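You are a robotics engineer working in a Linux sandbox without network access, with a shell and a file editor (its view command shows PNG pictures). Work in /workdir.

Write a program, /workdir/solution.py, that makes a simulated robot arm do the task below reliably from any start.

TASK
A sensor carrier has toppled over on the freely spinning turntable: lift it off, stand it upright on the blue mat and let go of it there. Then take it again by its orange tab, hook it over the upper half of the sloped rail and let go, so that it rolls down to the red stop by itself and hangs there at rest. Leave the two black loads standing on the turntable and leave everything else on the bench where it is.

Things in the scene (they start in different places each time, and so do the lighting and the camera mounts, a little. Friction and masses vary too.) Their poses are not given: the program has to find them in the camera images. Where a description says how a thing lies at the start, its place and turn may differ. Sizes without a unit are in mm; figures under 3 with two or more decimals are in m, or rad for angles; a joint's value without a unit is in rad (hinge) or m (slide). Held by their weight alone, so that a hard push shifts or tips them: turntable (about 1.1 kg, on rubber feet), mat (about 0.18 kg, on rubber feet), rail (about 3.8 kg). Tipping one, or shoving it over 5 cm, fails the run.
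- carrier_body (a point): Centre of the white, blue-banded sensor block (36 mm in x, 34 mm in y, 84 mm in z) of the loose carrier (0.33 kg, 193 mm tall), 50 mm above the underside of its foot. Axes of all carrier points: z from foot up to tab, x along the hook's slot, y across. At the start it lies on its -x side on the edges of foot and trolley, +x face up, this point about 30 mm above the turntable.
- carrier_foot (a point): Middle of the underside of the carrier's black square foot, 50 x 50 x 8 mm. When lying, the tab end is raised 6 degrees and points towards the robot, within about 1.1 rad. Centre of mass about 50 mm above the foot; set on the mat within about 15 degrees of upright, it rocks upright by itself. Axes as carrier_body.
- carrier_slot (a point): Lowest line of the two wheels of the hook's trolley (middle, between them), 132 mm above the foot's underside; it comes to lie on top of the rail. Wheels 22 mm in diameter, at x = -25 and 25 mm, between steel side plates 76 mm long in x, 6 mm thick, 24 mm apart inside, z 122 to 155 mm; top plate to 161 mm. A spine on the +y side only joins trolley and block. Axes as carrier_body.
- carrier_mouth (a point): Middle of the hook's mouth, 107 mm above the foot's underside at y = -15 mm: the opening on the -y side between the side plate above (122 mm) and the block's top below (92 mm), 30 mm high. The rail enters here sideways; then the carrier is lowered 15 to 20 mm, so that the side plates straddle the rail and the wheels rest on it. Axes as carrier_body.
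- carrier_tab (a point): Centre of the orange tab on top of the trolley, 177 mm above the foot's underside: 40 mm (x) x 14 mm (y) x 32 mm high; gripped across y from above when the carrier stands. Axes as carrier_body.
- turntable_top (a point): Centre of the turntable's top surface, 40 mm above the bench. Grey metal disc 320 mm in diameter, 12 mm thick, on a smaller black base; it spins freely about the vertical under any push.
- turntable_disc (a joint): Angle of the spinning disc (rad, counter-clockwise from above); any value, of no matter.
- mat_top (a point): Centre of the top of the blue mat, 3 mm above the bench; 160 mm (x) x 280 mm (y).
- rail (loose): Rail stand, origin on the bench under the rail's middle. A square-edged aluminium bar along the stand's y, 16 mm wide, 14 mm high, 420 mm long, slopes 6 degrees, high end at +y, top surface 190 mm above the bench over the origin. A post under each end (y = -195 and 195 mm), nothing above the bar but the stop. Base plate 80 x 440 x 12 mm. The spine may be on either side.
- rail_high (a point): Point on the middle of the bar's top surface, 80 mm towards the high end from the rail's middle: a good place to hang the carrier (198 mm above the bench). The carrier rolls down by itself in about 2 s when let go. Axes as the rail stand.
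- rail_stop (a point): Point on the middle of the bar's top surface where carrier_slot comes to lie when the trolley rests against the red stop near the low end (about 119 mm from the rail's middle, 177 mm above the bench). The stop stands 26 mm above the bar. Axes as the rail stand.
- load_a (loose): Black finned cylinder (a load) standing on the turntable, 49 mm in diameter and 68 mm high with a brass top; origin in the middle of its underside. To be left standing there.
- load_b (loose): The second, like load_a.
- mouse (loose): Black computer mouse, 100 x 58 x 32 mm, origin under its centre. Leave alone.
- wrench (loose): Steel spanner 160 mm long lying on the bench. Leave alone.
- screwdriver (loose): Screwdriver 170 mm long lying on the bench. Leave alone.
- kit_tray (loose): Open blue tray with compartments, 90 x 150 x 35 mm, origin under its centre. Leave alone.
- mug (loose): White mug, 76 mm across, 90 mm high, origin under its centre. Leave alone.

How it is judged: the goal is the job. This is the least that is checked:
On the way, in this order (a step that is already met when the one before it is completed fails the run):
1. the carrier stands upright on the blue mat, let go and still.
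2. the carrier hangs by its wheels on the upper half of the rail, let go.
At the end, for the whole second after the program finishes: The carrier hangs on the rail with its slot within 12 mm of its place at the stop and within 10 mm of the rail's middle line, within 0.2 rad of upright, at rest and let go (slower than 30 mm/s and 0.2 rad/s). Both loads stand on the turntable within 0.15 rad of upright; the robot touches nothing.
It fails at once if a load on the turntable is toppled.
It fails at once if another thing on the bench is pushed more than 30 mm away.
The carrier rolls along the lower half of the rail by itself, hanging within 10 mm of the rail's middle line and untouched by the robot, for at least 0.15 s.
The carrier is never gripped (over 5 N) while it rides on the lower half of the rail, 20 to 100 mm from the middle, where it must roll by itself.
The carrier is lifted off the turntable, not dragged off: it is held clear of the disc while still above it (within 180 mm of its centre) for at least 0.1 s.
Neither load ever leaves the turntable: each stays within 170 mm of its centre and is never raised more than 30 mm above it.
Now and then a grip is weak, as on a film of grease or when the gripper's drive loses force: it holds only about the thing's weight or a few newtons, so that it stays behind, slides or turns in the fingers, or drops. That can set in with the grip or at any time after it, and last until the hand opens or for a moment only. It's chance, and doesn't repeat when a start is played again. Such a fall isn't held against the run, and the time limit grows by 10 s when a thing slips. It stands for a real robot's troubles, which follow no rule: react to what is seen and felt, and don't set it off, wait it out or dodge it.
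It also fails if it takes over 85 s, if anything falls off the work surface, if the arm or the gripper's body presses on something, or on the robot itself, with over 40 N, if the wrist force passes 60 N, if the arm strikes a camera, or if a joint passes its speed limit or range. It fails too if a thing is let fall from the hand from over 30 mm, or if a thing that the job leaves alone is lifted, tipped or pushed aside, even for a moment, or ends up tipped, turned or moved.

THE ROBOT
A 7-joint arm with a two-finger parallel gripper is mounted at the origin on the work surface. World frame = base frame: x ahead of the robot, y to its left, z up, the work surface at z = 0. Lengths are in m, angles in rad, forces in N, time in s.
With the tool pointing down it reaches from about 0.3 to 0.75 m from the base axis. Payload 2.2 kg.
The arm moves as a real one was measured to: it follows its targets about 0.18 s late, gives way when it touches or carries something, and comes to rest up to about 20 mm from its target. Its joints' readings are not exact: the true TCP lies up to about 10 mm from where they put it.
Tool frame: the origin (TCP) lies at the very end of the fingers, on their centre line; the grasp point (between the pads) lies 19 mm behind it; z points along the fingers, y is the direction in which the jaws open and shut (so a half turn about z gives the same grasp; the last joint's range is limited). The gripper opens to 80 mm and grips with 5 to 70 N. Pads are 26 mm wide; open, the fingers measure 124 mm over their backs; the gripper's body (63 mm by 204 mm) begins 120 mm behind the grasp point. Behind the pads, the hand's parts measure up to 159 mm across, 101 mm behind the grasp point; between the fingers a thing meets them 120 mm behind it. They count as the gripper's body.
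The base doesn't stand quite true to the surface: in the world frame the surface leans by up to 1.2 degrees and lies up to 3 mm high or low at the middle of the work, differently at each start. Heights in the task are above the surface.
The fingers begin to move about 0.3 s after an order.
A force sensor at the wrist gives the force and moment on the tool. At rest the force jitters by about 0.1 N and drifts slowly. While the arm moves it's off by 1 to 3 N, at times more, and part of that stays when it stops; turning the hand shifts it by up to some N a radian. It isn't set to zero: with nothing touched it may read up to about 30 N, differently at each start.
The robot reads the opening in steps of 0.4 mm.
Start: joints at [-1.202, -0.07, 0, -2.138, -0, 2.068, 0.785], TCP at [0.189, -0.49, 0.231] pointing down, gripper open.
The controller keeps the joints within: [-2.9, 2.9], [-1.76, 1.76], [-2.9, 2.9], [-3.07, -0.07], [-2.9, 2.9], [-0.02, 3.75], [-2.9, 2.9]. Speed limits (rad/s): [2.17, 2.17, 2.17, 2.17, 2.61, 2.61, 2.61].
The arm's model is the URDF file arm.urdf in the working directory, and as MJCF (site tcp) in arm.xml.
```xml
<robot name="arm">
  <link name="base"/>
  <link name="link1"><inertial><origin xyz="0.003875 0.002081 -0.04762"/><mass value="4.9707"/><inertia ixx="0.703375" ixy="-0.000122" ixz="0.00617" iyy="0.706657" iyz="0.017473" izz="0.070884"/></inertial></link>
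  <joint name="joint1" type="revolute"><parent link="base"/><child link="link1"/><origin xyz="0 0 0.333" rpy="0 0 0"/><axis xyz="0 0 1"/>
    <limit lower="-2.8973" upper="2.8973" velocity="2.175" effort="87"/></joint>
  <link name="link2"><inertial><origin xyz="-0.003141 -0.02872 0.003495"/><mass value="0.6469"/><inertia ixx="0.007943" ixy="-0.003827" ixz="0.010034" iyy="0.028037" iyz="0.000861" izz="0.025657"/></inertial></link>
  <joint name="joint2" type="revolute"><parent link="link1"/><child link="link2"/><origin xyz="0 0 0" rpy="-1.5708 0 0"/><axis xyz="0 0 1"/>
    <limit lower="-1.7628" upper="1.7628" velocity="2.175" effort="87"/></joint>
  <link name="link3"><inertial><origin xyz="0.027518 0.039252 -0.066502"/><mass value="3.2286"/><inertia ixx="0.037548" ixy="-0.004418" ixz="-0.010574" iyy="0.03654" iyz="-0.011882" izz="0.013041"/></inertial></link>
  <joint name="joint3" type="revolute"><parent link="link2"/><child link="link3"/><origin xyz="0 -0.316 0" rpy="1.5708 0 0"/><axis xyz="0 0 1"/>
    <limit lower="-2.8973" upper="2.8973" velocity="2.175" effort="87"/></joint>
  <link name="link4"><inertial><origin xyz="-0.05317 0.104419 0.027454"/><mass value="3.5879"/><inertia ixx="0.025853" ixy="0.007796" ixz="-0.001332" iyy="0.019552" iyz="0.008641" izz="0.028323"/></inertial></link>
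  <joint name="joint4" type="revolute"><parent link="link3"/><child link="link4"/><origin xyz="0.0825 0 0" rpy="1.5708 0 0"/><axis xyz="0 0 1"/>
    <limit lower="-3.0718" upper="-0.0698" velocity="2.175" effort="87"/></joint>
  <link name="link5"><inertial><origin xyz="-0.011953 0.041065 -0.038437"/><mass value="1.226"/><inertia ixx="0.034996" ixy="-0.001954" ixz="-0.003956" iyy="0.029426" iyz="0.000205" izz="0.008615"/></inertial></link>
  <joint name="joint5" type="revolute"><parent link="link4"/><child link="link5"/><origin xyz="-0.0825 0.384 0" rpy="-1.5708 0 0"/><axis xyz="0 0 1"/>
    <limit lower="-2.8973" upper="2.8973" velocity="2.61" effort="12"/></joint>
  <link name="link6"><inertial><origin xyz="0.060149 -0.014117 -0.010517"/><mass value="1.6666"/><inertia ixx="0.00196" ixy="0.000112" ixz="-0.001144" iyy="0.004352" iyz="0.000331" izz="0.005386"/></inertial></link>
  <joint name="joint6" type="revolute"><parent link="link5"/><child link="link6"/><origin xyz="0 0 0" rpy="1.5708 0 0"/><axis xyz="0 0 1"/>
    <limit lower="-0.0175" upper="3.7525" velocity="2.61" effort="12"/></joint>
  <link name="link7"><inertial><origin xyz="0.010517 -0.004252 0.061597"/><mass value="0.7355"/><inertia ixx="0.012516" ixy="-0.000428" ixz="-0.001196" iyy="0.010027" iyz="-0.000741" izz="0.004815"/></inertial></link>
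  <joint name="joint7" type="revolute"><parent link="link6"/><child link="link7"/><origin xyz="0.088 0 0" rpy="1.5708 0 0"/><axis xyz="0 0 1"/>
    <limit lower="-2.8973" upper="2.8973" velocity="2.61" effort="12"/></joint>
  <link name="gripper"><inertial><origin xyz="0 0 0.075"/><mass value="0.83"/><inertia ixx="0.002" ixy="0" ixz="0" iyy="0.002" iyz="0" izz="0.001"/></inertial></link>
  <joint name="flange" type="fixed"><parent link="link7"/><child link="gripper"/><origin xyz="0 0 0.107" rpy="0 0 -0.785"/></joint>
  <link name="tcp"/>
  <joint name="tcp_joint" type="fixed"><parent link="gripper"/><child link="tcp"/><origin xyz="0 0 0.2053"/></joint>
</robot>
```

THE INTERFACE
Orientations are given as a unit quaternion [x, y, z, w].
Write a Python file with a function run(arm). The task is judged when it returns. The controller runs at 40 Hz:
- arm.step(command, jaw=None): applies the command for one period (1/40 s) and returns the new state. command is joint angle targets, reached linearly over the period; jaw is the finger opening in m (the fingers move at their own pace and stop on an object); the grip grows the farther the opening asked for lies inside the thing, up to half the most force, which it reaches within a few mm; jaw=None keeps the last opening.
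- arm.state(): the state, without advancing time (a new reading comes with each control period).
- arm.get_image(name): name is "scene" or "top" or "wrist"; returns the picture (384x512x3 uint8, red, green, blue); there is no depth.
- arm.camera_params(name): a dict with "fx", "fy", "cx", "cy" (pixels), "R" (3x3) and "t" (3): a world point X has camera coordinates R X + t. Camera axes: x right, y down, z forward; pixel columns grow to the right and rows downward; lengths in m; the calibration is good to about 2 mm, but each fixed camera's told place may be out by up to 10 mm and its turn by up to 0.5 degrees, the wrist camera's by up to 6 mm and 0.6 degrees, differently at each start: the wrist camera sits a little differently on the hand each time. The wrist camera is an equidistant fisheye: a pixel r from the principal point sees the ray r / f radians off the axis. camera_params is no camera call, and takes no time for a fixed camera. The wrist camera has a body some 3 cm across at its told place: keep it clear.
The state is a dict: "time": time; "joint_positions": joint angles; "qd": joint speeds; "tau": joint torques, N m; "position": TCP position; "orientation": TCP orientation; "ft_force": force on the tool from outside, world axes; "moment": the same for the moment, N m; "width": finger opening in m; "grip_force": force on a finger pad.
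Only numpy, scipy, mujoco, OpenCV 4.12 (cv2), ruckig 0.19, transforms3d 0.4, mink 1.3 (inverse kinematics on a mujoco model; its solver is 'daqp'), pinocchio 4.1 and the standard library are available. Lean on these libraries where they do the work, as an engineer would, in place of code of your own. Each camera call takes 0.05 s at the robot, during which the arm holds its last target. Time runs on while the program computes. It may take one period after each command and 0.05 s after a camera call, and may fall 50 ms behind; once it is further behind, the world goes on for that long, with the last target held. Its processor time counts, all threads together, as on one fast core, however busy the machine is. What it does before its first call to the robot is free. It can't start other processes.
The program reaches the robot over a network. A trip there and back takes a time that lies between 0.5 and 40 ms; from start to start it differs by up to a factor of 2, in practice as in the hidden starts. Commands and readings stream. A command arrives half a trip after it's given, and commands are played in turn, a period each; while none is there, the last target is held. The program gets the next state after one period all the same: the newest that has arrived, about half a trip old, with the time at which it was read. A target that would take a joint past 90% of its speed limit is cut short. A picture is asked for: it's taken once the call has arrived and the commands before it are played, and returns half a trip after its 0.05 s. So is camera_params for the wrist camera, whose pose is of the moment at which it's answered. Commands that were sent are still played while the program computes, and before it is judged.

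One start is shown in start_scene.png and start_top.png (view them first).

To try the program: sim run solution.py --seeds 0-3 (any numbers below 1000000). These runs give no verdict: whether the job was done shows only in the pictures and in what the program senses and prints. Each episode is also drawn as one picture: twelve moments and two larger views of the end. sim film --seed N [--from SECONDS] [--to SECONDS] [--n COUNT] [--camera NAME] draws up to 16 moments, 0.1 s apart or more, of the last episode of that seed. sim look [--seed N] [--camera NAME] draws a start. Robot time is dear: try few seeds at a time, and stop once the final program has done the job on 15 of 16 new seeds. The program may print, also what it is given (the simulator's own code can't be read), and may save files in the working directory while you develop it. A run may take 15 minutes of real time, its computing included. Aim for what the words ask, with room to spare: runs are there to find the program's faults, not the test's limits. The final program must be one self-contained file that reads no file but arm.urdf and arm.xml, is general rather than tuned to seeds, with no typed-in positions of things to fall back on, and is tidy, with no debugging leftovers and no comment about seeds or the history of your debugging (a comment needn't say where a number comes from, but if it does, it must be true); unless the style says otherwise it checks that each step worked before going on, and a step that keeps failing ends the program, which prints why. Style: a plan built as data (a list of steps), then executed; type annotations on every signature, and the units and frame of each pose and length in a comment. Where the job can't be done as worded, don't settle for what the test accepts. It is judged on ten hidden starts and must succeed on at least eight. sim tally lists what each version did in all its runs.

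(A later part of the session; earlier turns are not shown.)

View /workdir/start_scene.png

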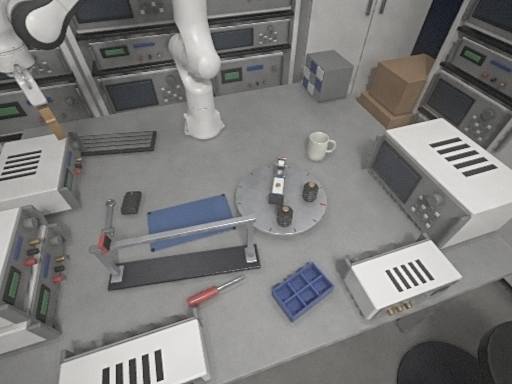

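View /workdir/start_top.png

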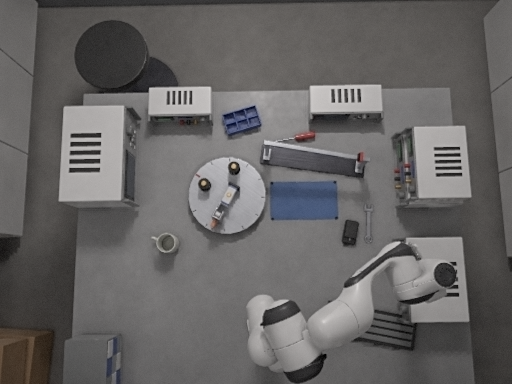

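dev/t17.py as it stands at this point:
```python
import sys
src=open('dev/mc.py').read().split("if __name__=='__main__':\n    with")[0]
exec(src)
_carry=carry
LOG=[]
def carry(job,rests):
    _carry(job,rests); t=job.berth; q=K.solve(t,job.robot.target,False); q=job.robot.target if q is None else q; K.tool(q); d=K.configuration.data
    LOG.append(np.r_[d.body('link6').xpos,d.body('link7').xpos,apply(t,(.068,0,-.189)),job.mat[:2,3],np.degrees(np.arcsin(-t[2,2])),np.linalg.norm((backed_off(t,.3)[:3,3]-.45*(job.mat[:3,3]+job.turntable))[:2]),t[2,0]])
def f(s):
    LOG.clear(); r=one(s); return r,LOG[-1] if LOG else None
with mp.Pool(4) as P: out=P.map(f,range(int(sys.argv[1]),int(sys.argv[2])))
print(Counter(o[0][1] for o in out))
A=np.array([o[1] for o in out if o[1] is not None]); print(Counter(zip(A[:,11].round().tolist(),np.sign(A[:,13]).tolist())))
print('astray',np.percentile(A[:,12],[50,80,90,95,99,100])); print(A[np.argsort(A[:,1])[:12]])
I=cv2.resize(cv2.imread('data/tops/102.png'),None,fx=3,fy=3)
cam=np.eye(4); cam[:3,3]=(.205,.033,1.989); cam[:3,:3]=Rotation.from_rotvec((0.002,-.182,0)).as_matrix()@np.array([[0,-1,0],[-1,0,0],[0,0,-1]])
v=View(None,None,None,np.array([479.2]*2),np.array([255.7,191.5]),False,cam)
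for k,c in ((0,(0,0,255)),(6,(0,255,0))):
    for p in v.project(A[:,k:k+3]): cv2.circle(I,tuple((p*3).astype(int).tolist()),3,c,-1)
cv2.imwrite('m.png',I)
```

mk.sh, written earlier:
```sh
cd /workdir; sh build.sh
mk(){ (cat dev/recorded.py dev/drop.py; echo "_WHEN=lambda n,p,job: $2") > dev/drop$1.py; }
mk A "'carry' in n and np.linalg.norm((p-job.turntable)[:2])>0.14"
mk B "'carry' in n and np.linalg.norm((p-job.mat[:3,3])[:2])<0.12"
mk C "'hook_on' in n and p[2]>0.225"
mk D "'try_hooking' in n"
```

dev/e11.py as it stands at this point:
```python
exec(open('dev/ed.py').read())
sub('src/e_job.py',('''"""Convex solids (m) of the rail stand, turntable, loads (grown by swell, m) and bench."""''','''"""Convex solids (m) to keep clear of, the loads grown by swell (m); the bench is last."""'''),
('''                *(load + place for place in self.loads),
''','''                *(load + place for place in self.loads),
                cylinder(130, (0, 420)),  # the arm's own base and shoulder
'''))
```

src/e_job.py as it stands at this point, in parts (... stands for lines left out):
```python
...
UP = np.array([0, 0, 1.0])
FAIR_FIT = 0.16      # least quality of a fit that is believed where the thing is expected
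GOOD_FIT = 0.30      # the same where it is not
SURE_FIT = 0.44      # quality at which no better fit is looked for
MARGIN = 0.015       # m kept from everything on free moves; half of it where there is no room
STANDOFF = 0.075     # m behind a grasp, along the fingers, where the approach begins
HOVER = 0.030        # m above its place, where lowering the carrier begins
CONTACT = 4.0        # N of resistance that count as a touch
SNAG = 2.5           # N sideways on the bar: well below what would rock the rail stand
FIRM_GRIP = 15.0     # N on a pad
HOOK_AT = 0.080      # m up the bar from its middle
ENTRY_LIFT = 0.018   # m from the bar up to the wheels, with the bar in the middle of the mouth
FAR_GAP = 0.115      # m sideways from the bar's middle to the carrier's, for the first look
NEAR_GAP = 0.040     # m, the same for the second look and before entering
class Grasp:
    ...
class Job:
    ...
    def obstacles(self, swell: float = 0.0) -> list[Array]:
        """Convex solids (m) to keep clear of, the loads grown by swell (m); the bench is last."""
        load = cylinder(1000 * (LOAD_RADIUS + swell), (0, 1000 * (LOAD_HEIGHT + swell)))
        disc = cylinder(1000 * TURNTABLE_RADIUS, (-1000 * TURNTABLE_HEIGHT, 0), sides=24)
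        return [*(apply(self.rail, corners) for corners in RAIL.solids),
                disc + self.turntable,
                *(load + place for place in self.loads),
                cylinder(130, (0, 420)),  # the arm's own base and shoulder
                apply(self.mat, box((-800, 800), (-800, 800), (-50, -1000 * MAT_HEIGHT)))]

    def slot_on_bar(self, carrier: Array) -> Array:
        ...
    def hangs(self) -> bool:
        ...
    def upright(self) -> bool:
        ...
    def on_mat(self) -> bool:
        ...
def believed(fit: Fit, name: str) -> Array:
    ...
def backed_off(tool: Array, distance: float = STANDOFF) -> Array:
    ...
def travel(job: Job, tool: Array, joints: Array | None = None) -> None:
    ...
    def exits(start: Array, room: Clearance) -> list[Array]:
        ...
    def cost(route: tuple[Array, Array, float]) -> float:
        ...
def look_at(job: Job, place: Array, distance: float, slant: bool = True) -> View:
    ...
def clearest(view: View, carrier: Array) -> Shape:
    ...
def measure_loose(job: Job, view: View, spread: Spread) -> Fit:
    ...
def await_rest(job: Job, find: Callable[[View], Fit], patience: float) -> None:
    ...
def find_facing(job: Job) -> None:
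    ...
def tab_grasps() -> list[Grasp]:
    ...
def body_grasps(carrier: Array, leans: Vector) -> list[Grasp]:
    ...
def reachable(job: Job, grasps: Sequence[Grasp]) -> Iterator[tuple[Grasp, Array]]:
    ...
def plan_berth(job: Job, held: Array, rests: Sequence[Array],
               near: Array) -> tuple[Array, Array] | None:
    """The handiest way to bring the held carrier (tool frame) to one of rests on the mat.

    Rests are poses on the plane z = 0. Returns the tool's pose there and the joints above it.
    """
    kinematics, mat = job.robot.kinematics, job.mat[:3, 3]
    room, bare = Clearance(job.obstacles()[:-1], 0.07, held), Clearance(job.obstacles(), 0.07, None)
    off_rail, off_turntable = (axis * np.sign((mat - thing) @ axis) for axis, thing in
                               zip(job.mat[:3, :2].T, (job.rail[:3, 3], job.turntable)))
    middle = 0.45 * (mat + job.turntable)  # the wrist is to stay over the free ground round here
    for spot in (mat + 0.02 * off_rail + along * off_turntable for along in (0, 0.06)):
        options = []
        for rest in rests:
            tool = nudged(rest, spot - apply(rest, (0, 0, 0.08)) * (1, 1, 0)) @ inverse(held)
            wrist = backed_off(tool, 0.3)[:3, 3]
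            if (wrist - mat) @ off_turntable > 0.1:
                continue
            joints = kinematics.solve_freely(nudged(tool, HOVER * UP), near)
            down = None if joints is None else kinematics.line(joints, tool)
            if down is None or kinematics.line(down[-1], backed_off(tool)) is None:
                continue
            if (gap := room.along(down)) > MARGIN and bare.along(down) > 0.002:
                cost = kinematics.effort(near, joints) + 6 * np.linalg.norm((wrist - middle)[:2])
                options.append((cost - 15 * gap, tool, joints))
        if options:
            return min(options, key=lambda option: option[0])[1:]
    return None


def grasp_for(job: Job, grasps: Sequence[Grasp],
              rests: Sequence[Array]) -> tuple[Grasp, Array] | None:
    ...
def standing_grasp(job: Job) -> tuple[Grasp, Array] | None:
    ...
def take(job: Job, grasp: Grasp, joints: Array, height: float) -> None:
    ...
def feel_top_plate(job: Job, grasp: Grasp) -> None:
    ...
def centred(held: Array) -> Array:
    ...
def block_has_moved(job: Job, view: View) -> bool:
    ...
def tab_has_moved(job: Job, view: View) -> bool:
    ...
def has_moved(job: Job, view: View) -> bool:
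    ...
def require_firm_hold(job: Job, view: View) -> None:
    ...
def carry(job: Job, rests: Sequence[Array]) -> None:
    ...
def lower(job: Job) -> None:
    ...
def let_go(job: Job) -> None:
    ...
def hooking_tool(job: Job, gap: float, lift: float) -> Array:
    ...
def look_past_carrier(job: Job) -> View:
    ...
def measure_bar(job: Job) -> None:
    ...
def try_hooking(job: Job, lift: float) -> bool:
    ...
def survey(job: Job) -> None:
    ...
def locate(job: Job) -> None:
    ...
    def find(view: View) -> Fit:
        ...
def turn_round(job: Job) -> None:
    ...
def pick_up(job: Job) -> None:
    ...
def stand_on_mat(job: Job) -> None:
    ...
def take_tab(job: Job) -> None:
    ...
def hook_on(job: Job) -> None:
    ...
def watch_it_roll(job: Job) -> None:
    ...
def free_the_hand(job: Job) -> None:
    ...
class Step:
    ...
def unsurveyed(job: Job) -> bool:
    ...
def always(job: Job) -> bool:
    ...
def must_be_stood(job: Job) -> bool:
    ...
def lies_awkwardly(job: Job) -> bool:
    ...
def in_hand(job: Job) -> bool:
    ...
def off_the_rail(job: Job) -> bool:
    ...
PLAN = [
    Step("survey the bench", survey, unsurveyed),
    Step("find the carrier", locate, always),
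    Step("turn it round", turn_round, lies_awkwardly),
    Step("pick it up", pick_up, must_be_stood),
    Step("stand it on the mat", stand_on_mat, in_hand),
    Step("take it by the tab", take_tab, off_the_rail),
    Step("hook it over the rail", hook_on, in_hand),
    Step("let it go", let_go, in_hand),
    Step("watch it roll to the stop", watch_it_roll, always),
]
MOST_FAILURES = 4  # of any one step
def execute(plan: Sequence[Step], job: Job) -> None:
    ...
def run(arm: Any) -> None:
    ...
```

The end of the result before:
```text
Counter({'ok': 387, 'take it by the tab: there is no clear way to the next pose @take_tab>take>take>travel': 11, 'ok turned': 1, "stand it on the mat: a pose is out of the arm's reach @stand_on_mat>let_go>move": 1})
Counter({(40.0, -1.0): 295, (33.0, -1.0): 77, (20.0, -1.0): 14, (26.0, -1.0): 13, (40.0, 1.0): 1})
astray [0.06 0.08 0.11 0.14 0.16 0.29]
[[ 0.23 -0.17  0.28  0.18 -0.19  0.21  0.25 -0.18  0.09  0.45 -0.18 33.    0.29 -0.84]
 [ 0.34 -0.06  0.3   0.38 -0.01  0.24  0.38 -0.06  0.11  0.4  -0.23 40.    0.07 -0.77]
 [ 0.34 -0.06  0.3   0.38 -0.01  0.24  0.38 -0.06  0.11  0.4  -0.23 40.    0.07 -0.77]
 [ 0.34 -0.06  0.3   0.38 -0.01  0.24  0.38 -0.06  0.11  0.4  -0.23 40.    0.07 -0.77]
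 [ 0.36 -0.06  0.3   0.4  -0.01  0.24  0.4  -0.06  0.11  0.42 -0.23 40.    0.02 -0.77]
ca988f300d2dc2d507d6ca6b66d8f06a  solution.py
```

```bash
cd /workdir && cat > dev/e12.py <<'E'
exec(open('dev/ed.py').read())
sub('src/e_job.py',('''            if down is None or kinematics.line(down[-1], backed_off(tool)) is None:
                continue
''','''            back = None if down is None else kinematics.line(down[-1], backed_off(tool))
            if back is None or bare.along(back[-1:]) < MARGIN:
                continue
'''))
E
python dev/e12.py; sh dev/mk.sh; python dev/t17.py 0 600 | head -8; python dev/mc.py 0 150 d
```

```text
Counter({'ok': 599, 'ok turned': 1})
Counter({(40.0, -1.0): 452, (33.0, -1.0): 104, (20.0, -1.0): 22, (26.0, -1.0): 20, (40.0, 1.0): 2})
astray [0.06 0.08 0.11 0.13 0.23 0.38]
[[ 0.14 -0.26  0.23  0.11 -0.27  0.15  0.2  -0.26  0.04  0.41 -0.21 20.    0.38 -0.94]
 [ 0.2  -0.22  0.26  0.16 -0.24  0.18  0.25 -0.23  0.06  0.45 -0.17 26.    0.33 -0.9 ]
 [ 0.15 -0.22  0.23  0.12 -0.23  0.15  0.21 -0.22  0.04  0.42 -0.22 20.    0.33 -0.94]
 [ 0.23 -0.17  0.28  0.18 -0.19  0.21  0.25 -0.18  0.09  0.45 -0.18 33.    0.29 -0.84]
 [ 0.26 -0.17  0.3   0.2  -0.19  0.24  0.25 -0.18  0.11  0.45 -0.18 40.    0.27 -0.77]
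131 ok [0, 1, 2, 3, 4, 5]
8 turn it round: the hand cannot get at the carrier @turn_round [7, 19, 24, 47, 69, 86]
5 ok turned [37, 59, 87, 95, 117]
4 pick it up: there is no clear way to the next pose @pick_up>take>take>travel [20, 44, 81, 96]
1 pick it up: there is no clear way to the next pose @pick_up>take>take>travel turned [50]
1 take it by the tab: there is no clear way to the next pose @take_tab>take>take>travel [135]
len [11.75 13.44 16.03] cpu [0.64 0.8  1.64]
```

```bash
cd /workdir && sed -i 's/cylinder(130, (0, 420))/cylinder(105, (0, 420))/' src/e_job.py; sh dev/mk.sh; python dev/mc.py 0 150 d;  python dev/mc.py 1000 1300
```

```text
136 ok [0, 1, 2, 3, 4, 5]
8 turn it round: the hand cannot get at the carrier @turn_round [7, 19, 24, 47, 69, 86]
5 ok turned [37, 50, 59, 95, 117]
1 pick it up: there is no clear way to the next pose @pick_up>take>take>travel [17]
len [11.84 13.85 16.4 ] cpu [0.62 0.79 1.56]
299 ok [1000, 1001, 1002, 1003, 1004, 1005]
1 ok turned [1095]
len [11.   11.89 16.45] cpu [0.78 1.17 2.08]
```

```bash
cd /workdir && md5sum solution.py && sim run solution.py --seeds 500-503 | tee data/final_a.txt | grep -v "done: [sfpthl][uiaoe]"
```

```text
582e770f9d808393b82acb444359808c  solution.py
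seed 500: ran (40.78 s, 2.77 s of it while the program computed)
  peaks (forces smoothed over 0.04 s; joint_speed as a share of its limit): {'wrist_N': 4.46, 'joint_speed': 0.57}
  printed:
     19.3 s  done: stand it on the mat
     39.5 s  done: watch it roll to the stop
seed 501: ran (40.02 s, 2.67 s of it while the program computed)
  peaks (forces smoothed over 0.04 s; joint_speed as a share of its limit): {'wrist_N': 4.7, 'joint_speed': 0.58}
  printed:
     18.2 s  done: stand it on the mat
     38.7 s  done: watch it roll to the stop
seed 502: ran (41.81 s, 3.02 s of it while the program computed)
  peaks (forces smoothed over 0.04 s; joint_speed as a share of its limit): {'wrist_N': 5.07, 'joint_speed': 0.57}
  printed:
     20.7 s  done: stand it on the mat
     40.5 s  done: watch it roll to the stop
seed 503: ran (40.03 s, 2.83 s of it while the program computed)
  peaks (forces smoothed over 0.04 s; joint_speed as a share of its limit): {'wrist_N': 5.29, 'joint_speed': 0.57}
  printed:
     19.2 s  done: stand it on the mat
     38.7 s  done: watch it roll to the stop
seed 500 drawn, picture: /workdir/pics/film_44_500.png
seed 501 drawn, picture: /workdir/pics/film_44_501.png
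seed 502 drawn, picture: /workdir/pics/film_44_502.png
seed 503 drawn, picture: /workdir/pics/film_44_503.png
4 run
```

```bash
cd /workdir && sim run solution.py --seeds 504-507 | tee data/final_b.txt | grep -v "done: [sfpthl][uiaoe]"
```

```text
seed 504: ran (42.69 s, 3.32 s of it while the program computed)
  peaks (forces smoothed over 0.04 s; joint_speed as a share of its limit): {'wrist_N': 4.15, 'joint_speed': 0.46}
  printed:
     21.4 s  done: stand it on the mat
     41.4 s  done: watch it roll to the stop
seed 505: ran (40.26 s, 2.64 s of it while the program computed)
  peaks (forces smoothed over 0.04 s; joint_speed as a share of its limit): {'wrist_N': 5.26, 'joint_speed': 0.57}
  printed:
     18.6 s  done: stand it on the mat
     39.0 s  done: watch it roll to the stop
seed 506: ran (39.11 s, 2.58 s of it while the program computed)
  peaks (forces smoothed over 0.04 s; joint_speed as a share of its limit): {'wrist_N': 4.91, 'joint_speed': 0.58}
  printed:
     17.9 s  done: stand it on the mat
     37.8 s  done: watch it roll to the stop
seed 507: ran (53.47 s, 3.62 s of it while the program computed)
  peaks (forces smoothed over 0.04 s; joint_speed as a share of its limit): {'wrist_N': 4.83, 'joint_speed': 0.57}
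  printed:
     32.2 s  done: stand it on the mat
     52.2 s  done: watch it roll to the stop
seed 504 drawn, picture: /workdir/pics/film_48_504.png
seed 505 drawn, picture: /workdir/pics/film_48_505.png
seed 506 drawn, picture: /workdir/pics/film_48_506.png
seed 507 drawn, picture: /workdir/pics/film_48_507.png
4 run
```

```bash
cd /workdir && grep -A14 "seed 507: ran" data/final_b.txt
```

View /workdir/pics/film_48_507.png

```text
seed 507: ran (53.47 s, 3.62 s of it while the program computed)
  peaks (forces smoothed over 0.04 s; joint_speed as a share of its limit): {'wrist_N': 4.83, 'joint_speed': 0.57}
  printed:
      3.3 s  done: survey the bench
      6.4 s  done: find the carrier
     19.8 s  done: turn it round
     26.6 s  done: pick it up
     32.2 s  done: stand it on the mat
     40.0 s  done: take it by the tab
     46.6 s  done: hook it over the rail
     48.3 s  done: let it go
     52.2 s  done: watch it roll to the stop
seed 504 drawn, picture: /workdir/pics/film_48_504.png
seed 505 drawn, picture: /workdir/pics/film_48_505.png
seed 506 drawn, picture: /workdir/pics/film_48_506.png
```

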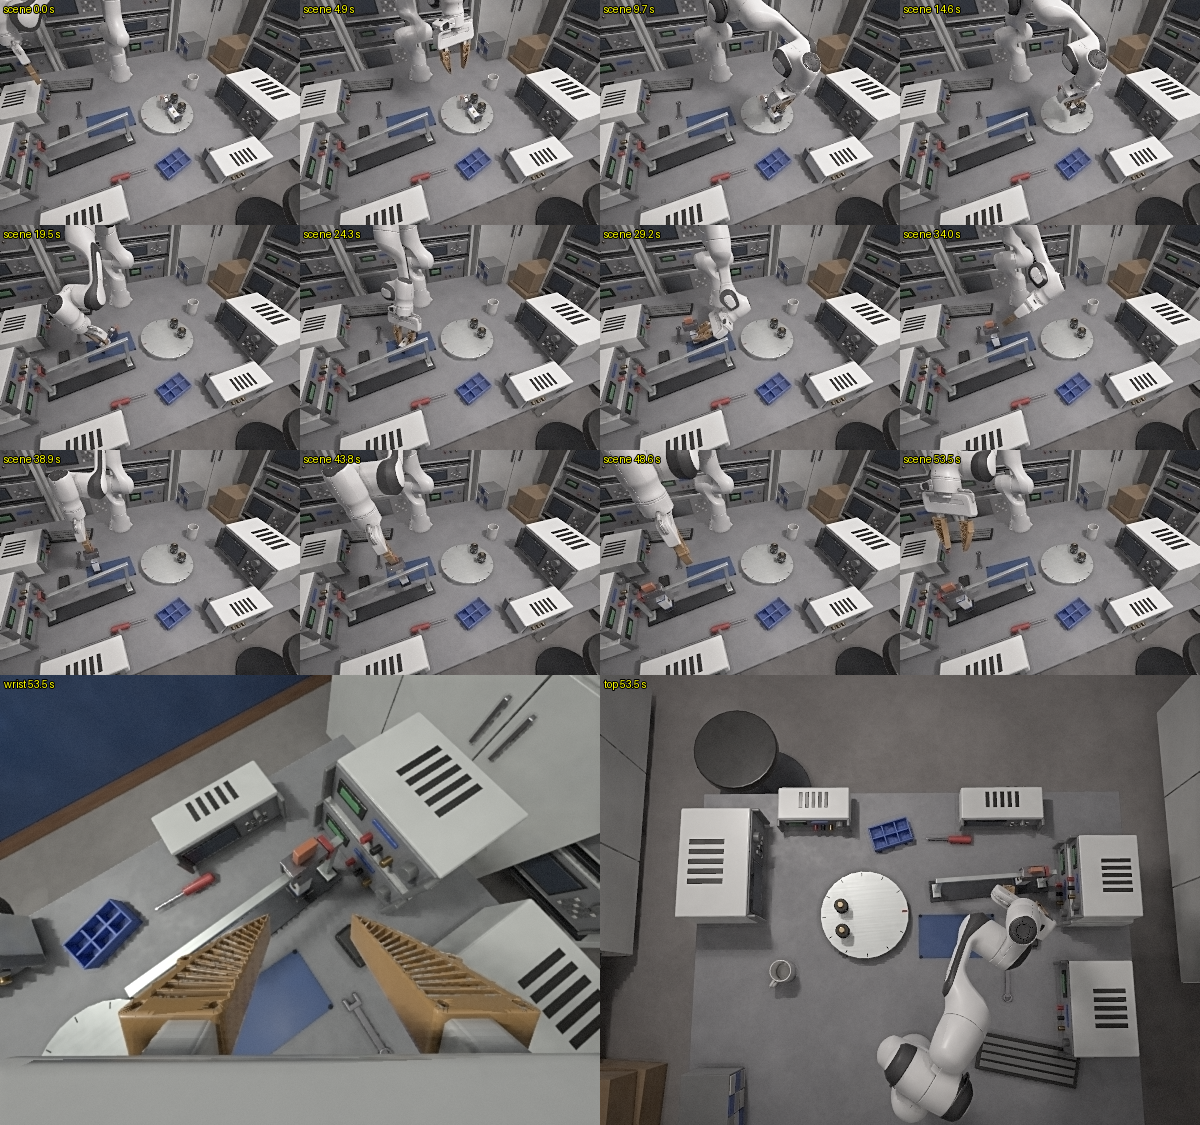

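```bash
cd /workdir && sim run solution.py --seeds 508-511 | tee data/final_c.txt | grep -v "done: [sfphl][uiaoe]\|done: take"
```

```text
seed 508: ran (44.31 s, 2.77 s of it while the program computed)
  peaks (forces smoothed over 0.04 s; joint_speed as a share of its limit): {'wrist_N': 5.36, 'joint_speed': 0.57}
  printed:
     22.0 s  done: stand it on the mat
     43.0 s  done: watch it roll to the stop
seed 509: ran (50.52 s, 2.94 s of it while the program computed)
  peaks (forces smoothed over 0.04 s; joint_speed as a share of its limit): {'wrist_N': 5.05, 'joint_speed': 0.57}
  printed:
     19.7 s  done: stand it on the mat
     27.8 s  FAILED: take it by the tab: the carrier slipped out of the fingers
     49.2 s  done: watch it roll to the stop
seed 510: ran (42.93 s, 3.21 s of it while the program computed)
  peaks (forces smoothed over 0.04 s; joint_speed as a share of its limit): {'wrist_N': 4.47, 'joint_speed': 0.57}
  printed:
     18.3 s  done: stand it on the mat
     36.3 s  FAILED: watch it roll to the stop: the stop is not to be seen (fit quality 0.15)
     37.4 s  FAILED: watch it roll to the stop: the stop is not to be seen (fit quality 0.16)
     38.5 s  FAILED: watch it roll to the stop: the stop is not to be seen (fit quality 0.15)
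     41.6 s  done: watch it roll to the stop
seed 511: ran (40.84 s, 2.73 s of it while the program computed)
  peaks (forces smoothed over 0.04 s; joint_speed as a share of its limit): {'wrist_N': 4.29, 'joint_speed': 0.58}
  printed:
     19.8 s  done: stand it on the mat
     39.5 s  done: watch it roll to the stop
seed 508 drawn, picture: /workdir/pics/film_52_508.png
seed 509 drawn, picture: /workdir/pics/film_52_509.png
seed 510 drawn, picture: /workdir/pics/film_52_510.png
seed 511 drawn, picture: /workdir/pics/film_52_511.png
4 run
```

View /workdir/pics/film_52_510.png

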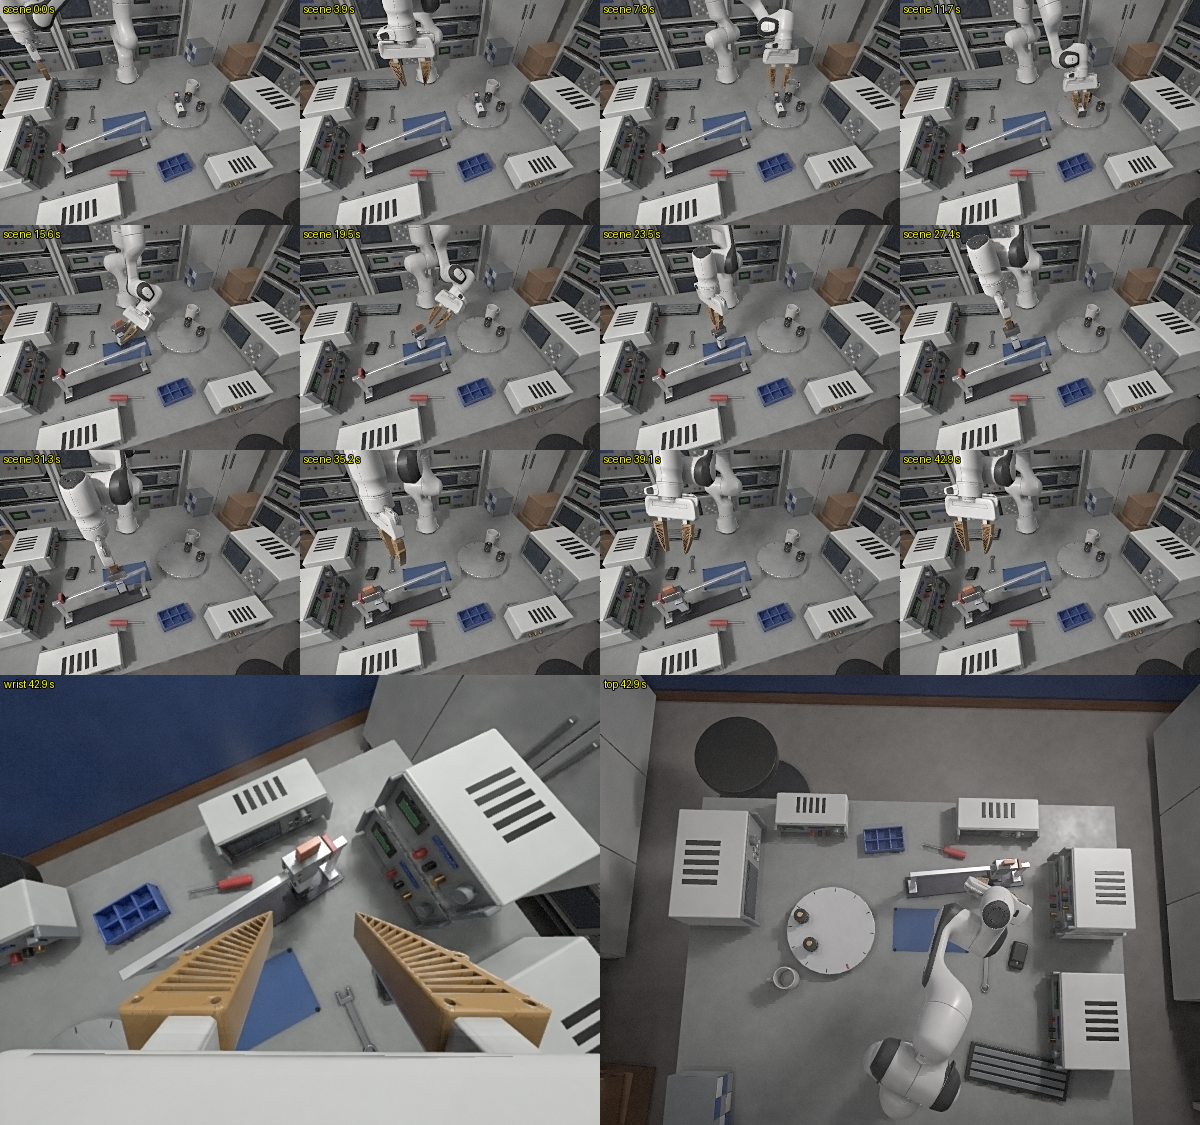

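```bash
cd /workdir && sim run solution.py --seeds 512-515 | tee data/final_d.txt | grep -v "done: [sfphl][uiaoe]\|done: take"; sim tally | tail -9
```

```text
seed 512: ran (42.41 s, 2.66 s of it while the program computed)
  peaks (forces smoothed over 0.04 s; joint_speed as a share of its limit): {'wrist_N': 4.36, 'joint_speed': 0.52}
  printed:
     21.5 s  done: stand it on the mat
     41.1 s  done: watch it roll to the stop
seed 513: ran (43.13 s, 2.78 s of it while the program computed)
  peaks (forces smoothed over 0.04 s; joint_speed as a share of its limit): {'wrist_N': 5.75, 'joint_speed': 0.57}
  printed:
     21.5 s  done: stand it on the mat
     41.8 s  done: watch it roll to the stop
seed 514: ran (43.54 s, 3.88 s of it while the program computed)
  peaks (forces smoothed over 0.04 s; joint_speed as a share of its limit): {'wrist_N': 4.85, 'joint_speed': 0.49}
  printed:
     22.8 s  done: stand it on the mat
     42.2 s  done: watch it roll to the stop
seed 515: ran (40.11 s, 2.58 s of it while the program computed)
  peaks (forces smoothed over 0.04 s; joint_speed as a share of its limit): {'wrist_N': 4.24, 'joint_speed': 0.57}
  printed:
     19.1 s  done: stand it on the mat
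     38.8 s  done: watch it roll to the stop
seed 512 drawn, picture: /workdir/pics/film_56_512.png
seed 513 drawn, picture: /workdir/pics/film_56_513.png
seed 514 drawn, picture: /workdir/pics/film_56_514.png
seed 515 drawn, picture: /workdir/pics/film_56_515.png
4 run
version 11, dev/dropE.py: 1 runs, on seeds 13; peak wrist force 5 N, highest fall 0 mm, largest shift of a thing to be left alone 0 mm
version 12, solution.py: 4 runs, on seeds 100-103; peak wrist force 5 N, highest fall 0 mm, largest shift of a thing to be left alone 0 mm
version 13, dev/recorded.py: 4 runs, on seeds 102,208,215,284; peak wrist force 5 N, highest fall 0 mm, largest shift of a thing to be left alone 0 mm
version 14, solution.py: 4 runs, on seeds 300-303; peak wrist force 6 N, highest fall 0 mm, largest shift of a thing to be left alone 0 mm
version 15, dev/recorded.py: 1 runs, on seeds 301; peak wrist force 6 N, highest fall 0 mm, largest shift of a thing to be left alone 0 mm
version 16, solution.py: 4 runs, on seeds 400-403; peak wrist force 5 N, highest fall 0 mm, largest shift of a thing to be left alone 0 mm
version 17, dev/stuck.py: 1 runs, on seeds 400; peak wrist force 2 N, highest fall 0 mm, largest shift of a thing to be left alone 0 mm
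version 18, solution.py: 1 runs, on seeds 400; peak wrist force 6 N, highest fall 0 mm, largest shift of a thing to be left alone 0 mm
version 19, solution.py as it stands: 16 runs, on seeds 500-515; peak wrist force 6 N, highest fall 0 mm, largest shift of a thing to be left alone 0 mm
```

```bash
cd /workdir && python - <<'E'
import cv2,glob,numpy as np
T=[]
for s in range(500,516):
    I=cv2.imread(glob.glob(f'pics/film_*_{s}.png')[0]); w=I[790:960,190:430]; t=I[820:1010,760:1070]
    t=cv2.resize(t,(277,170)); c=np.hstack([w,t]); cv2.putText(c,str(s),(3,15),0,.55,(0,255,255),2); T.append(c)
cv2.imwrite('m.png',np.vstack([np.hstack(T[i:i+3]+[T[0]*0]*(3-len(T[i:i+3]))) for i in range(0,16,3)]))
E
md5sum solution.py; grep -c FAILED data/final_[a-d].txt; grep -h "ran (" data/final_[a-d].txt | sed 's/.*(\([0-9.]*\) s,.*/\1/' | sort -n | xargs; grep -niE "seed|debug|todo|pickle|open\(" solution.py; awk 'length>100' solution.py; python - <<'E'
import ast,re
src=open('/workdir/solution.py').read(); t=ast.parse(src)
for n in ast.walk(t):
    if isinstance(n,ast.FunctionDef):
        if n.returns is None or any(a.annotation is None and a.arg!='self' for a in n.args.args): print('unannotated',n.name)
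        if len(re.findall(r'\b'+n.name+r'\b',src))<2: print('unused',n.name)
print(len(src.splitlines()))
E
```

View /workdir/m.png

```text
582e770f9d808393b82acb444359808c  solution.py
data/final_a.txt:0
data/final_b.txt:0
data/final_c.txt:4
data/final_d.txt:0
39.11 40.02 40.03 40.11 40.26 40.78 40.84 41.81 42.41 42.69 42.93 43.13 43.54 44.31 50.52 53.47
unused run
1660
```

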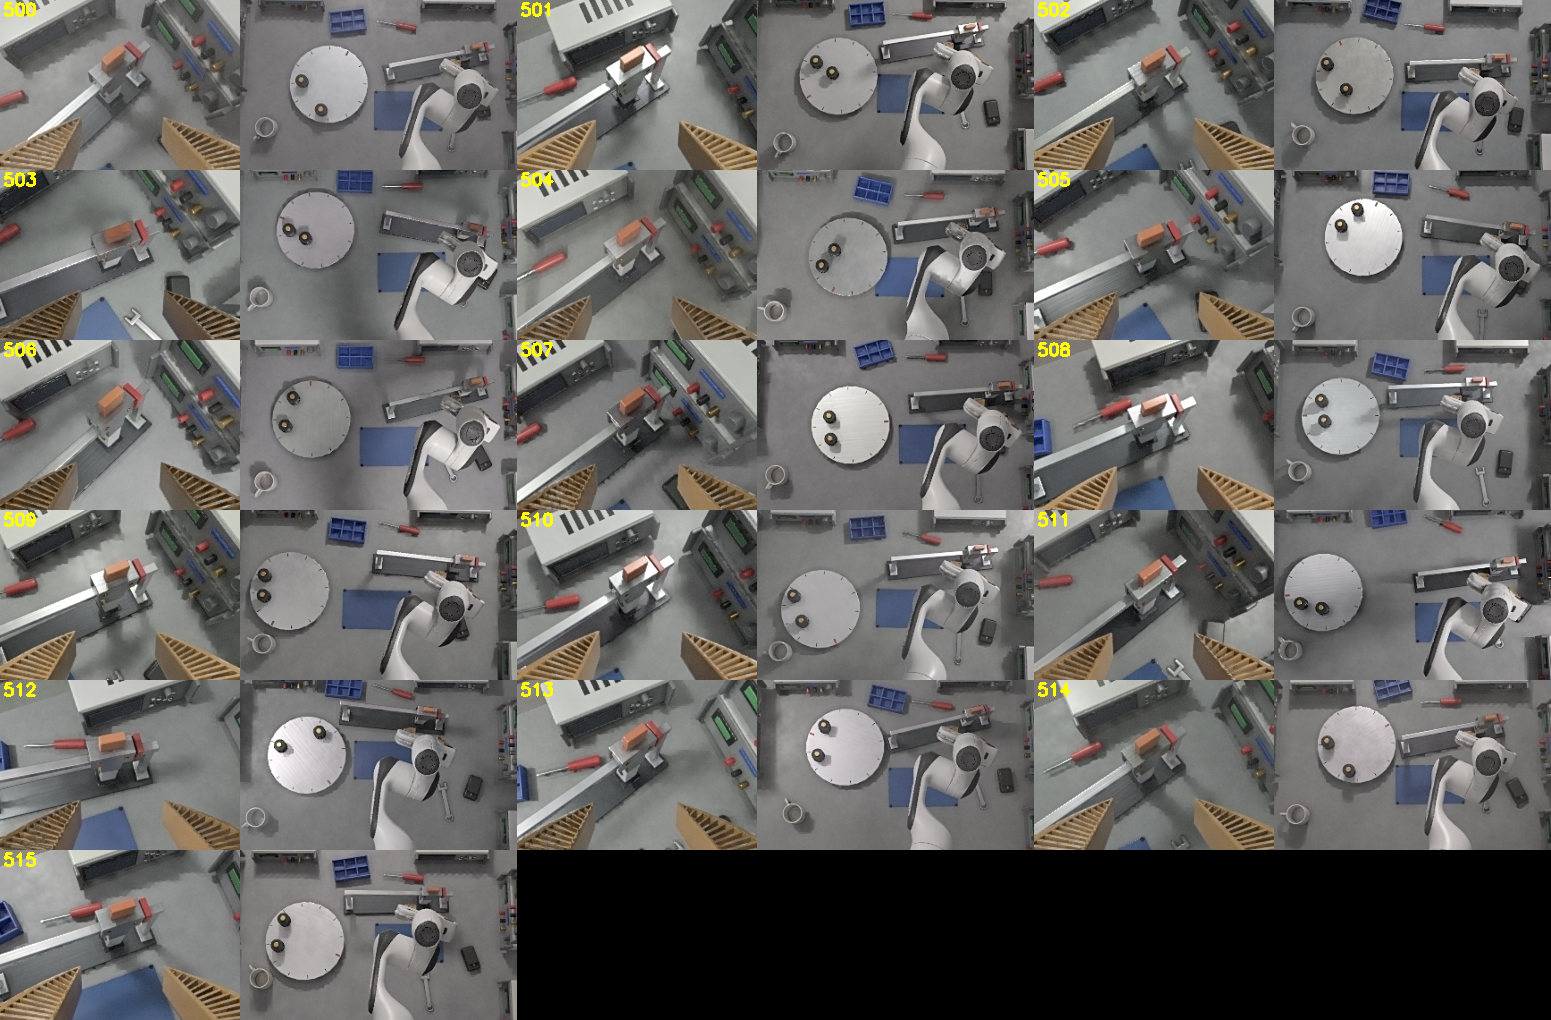

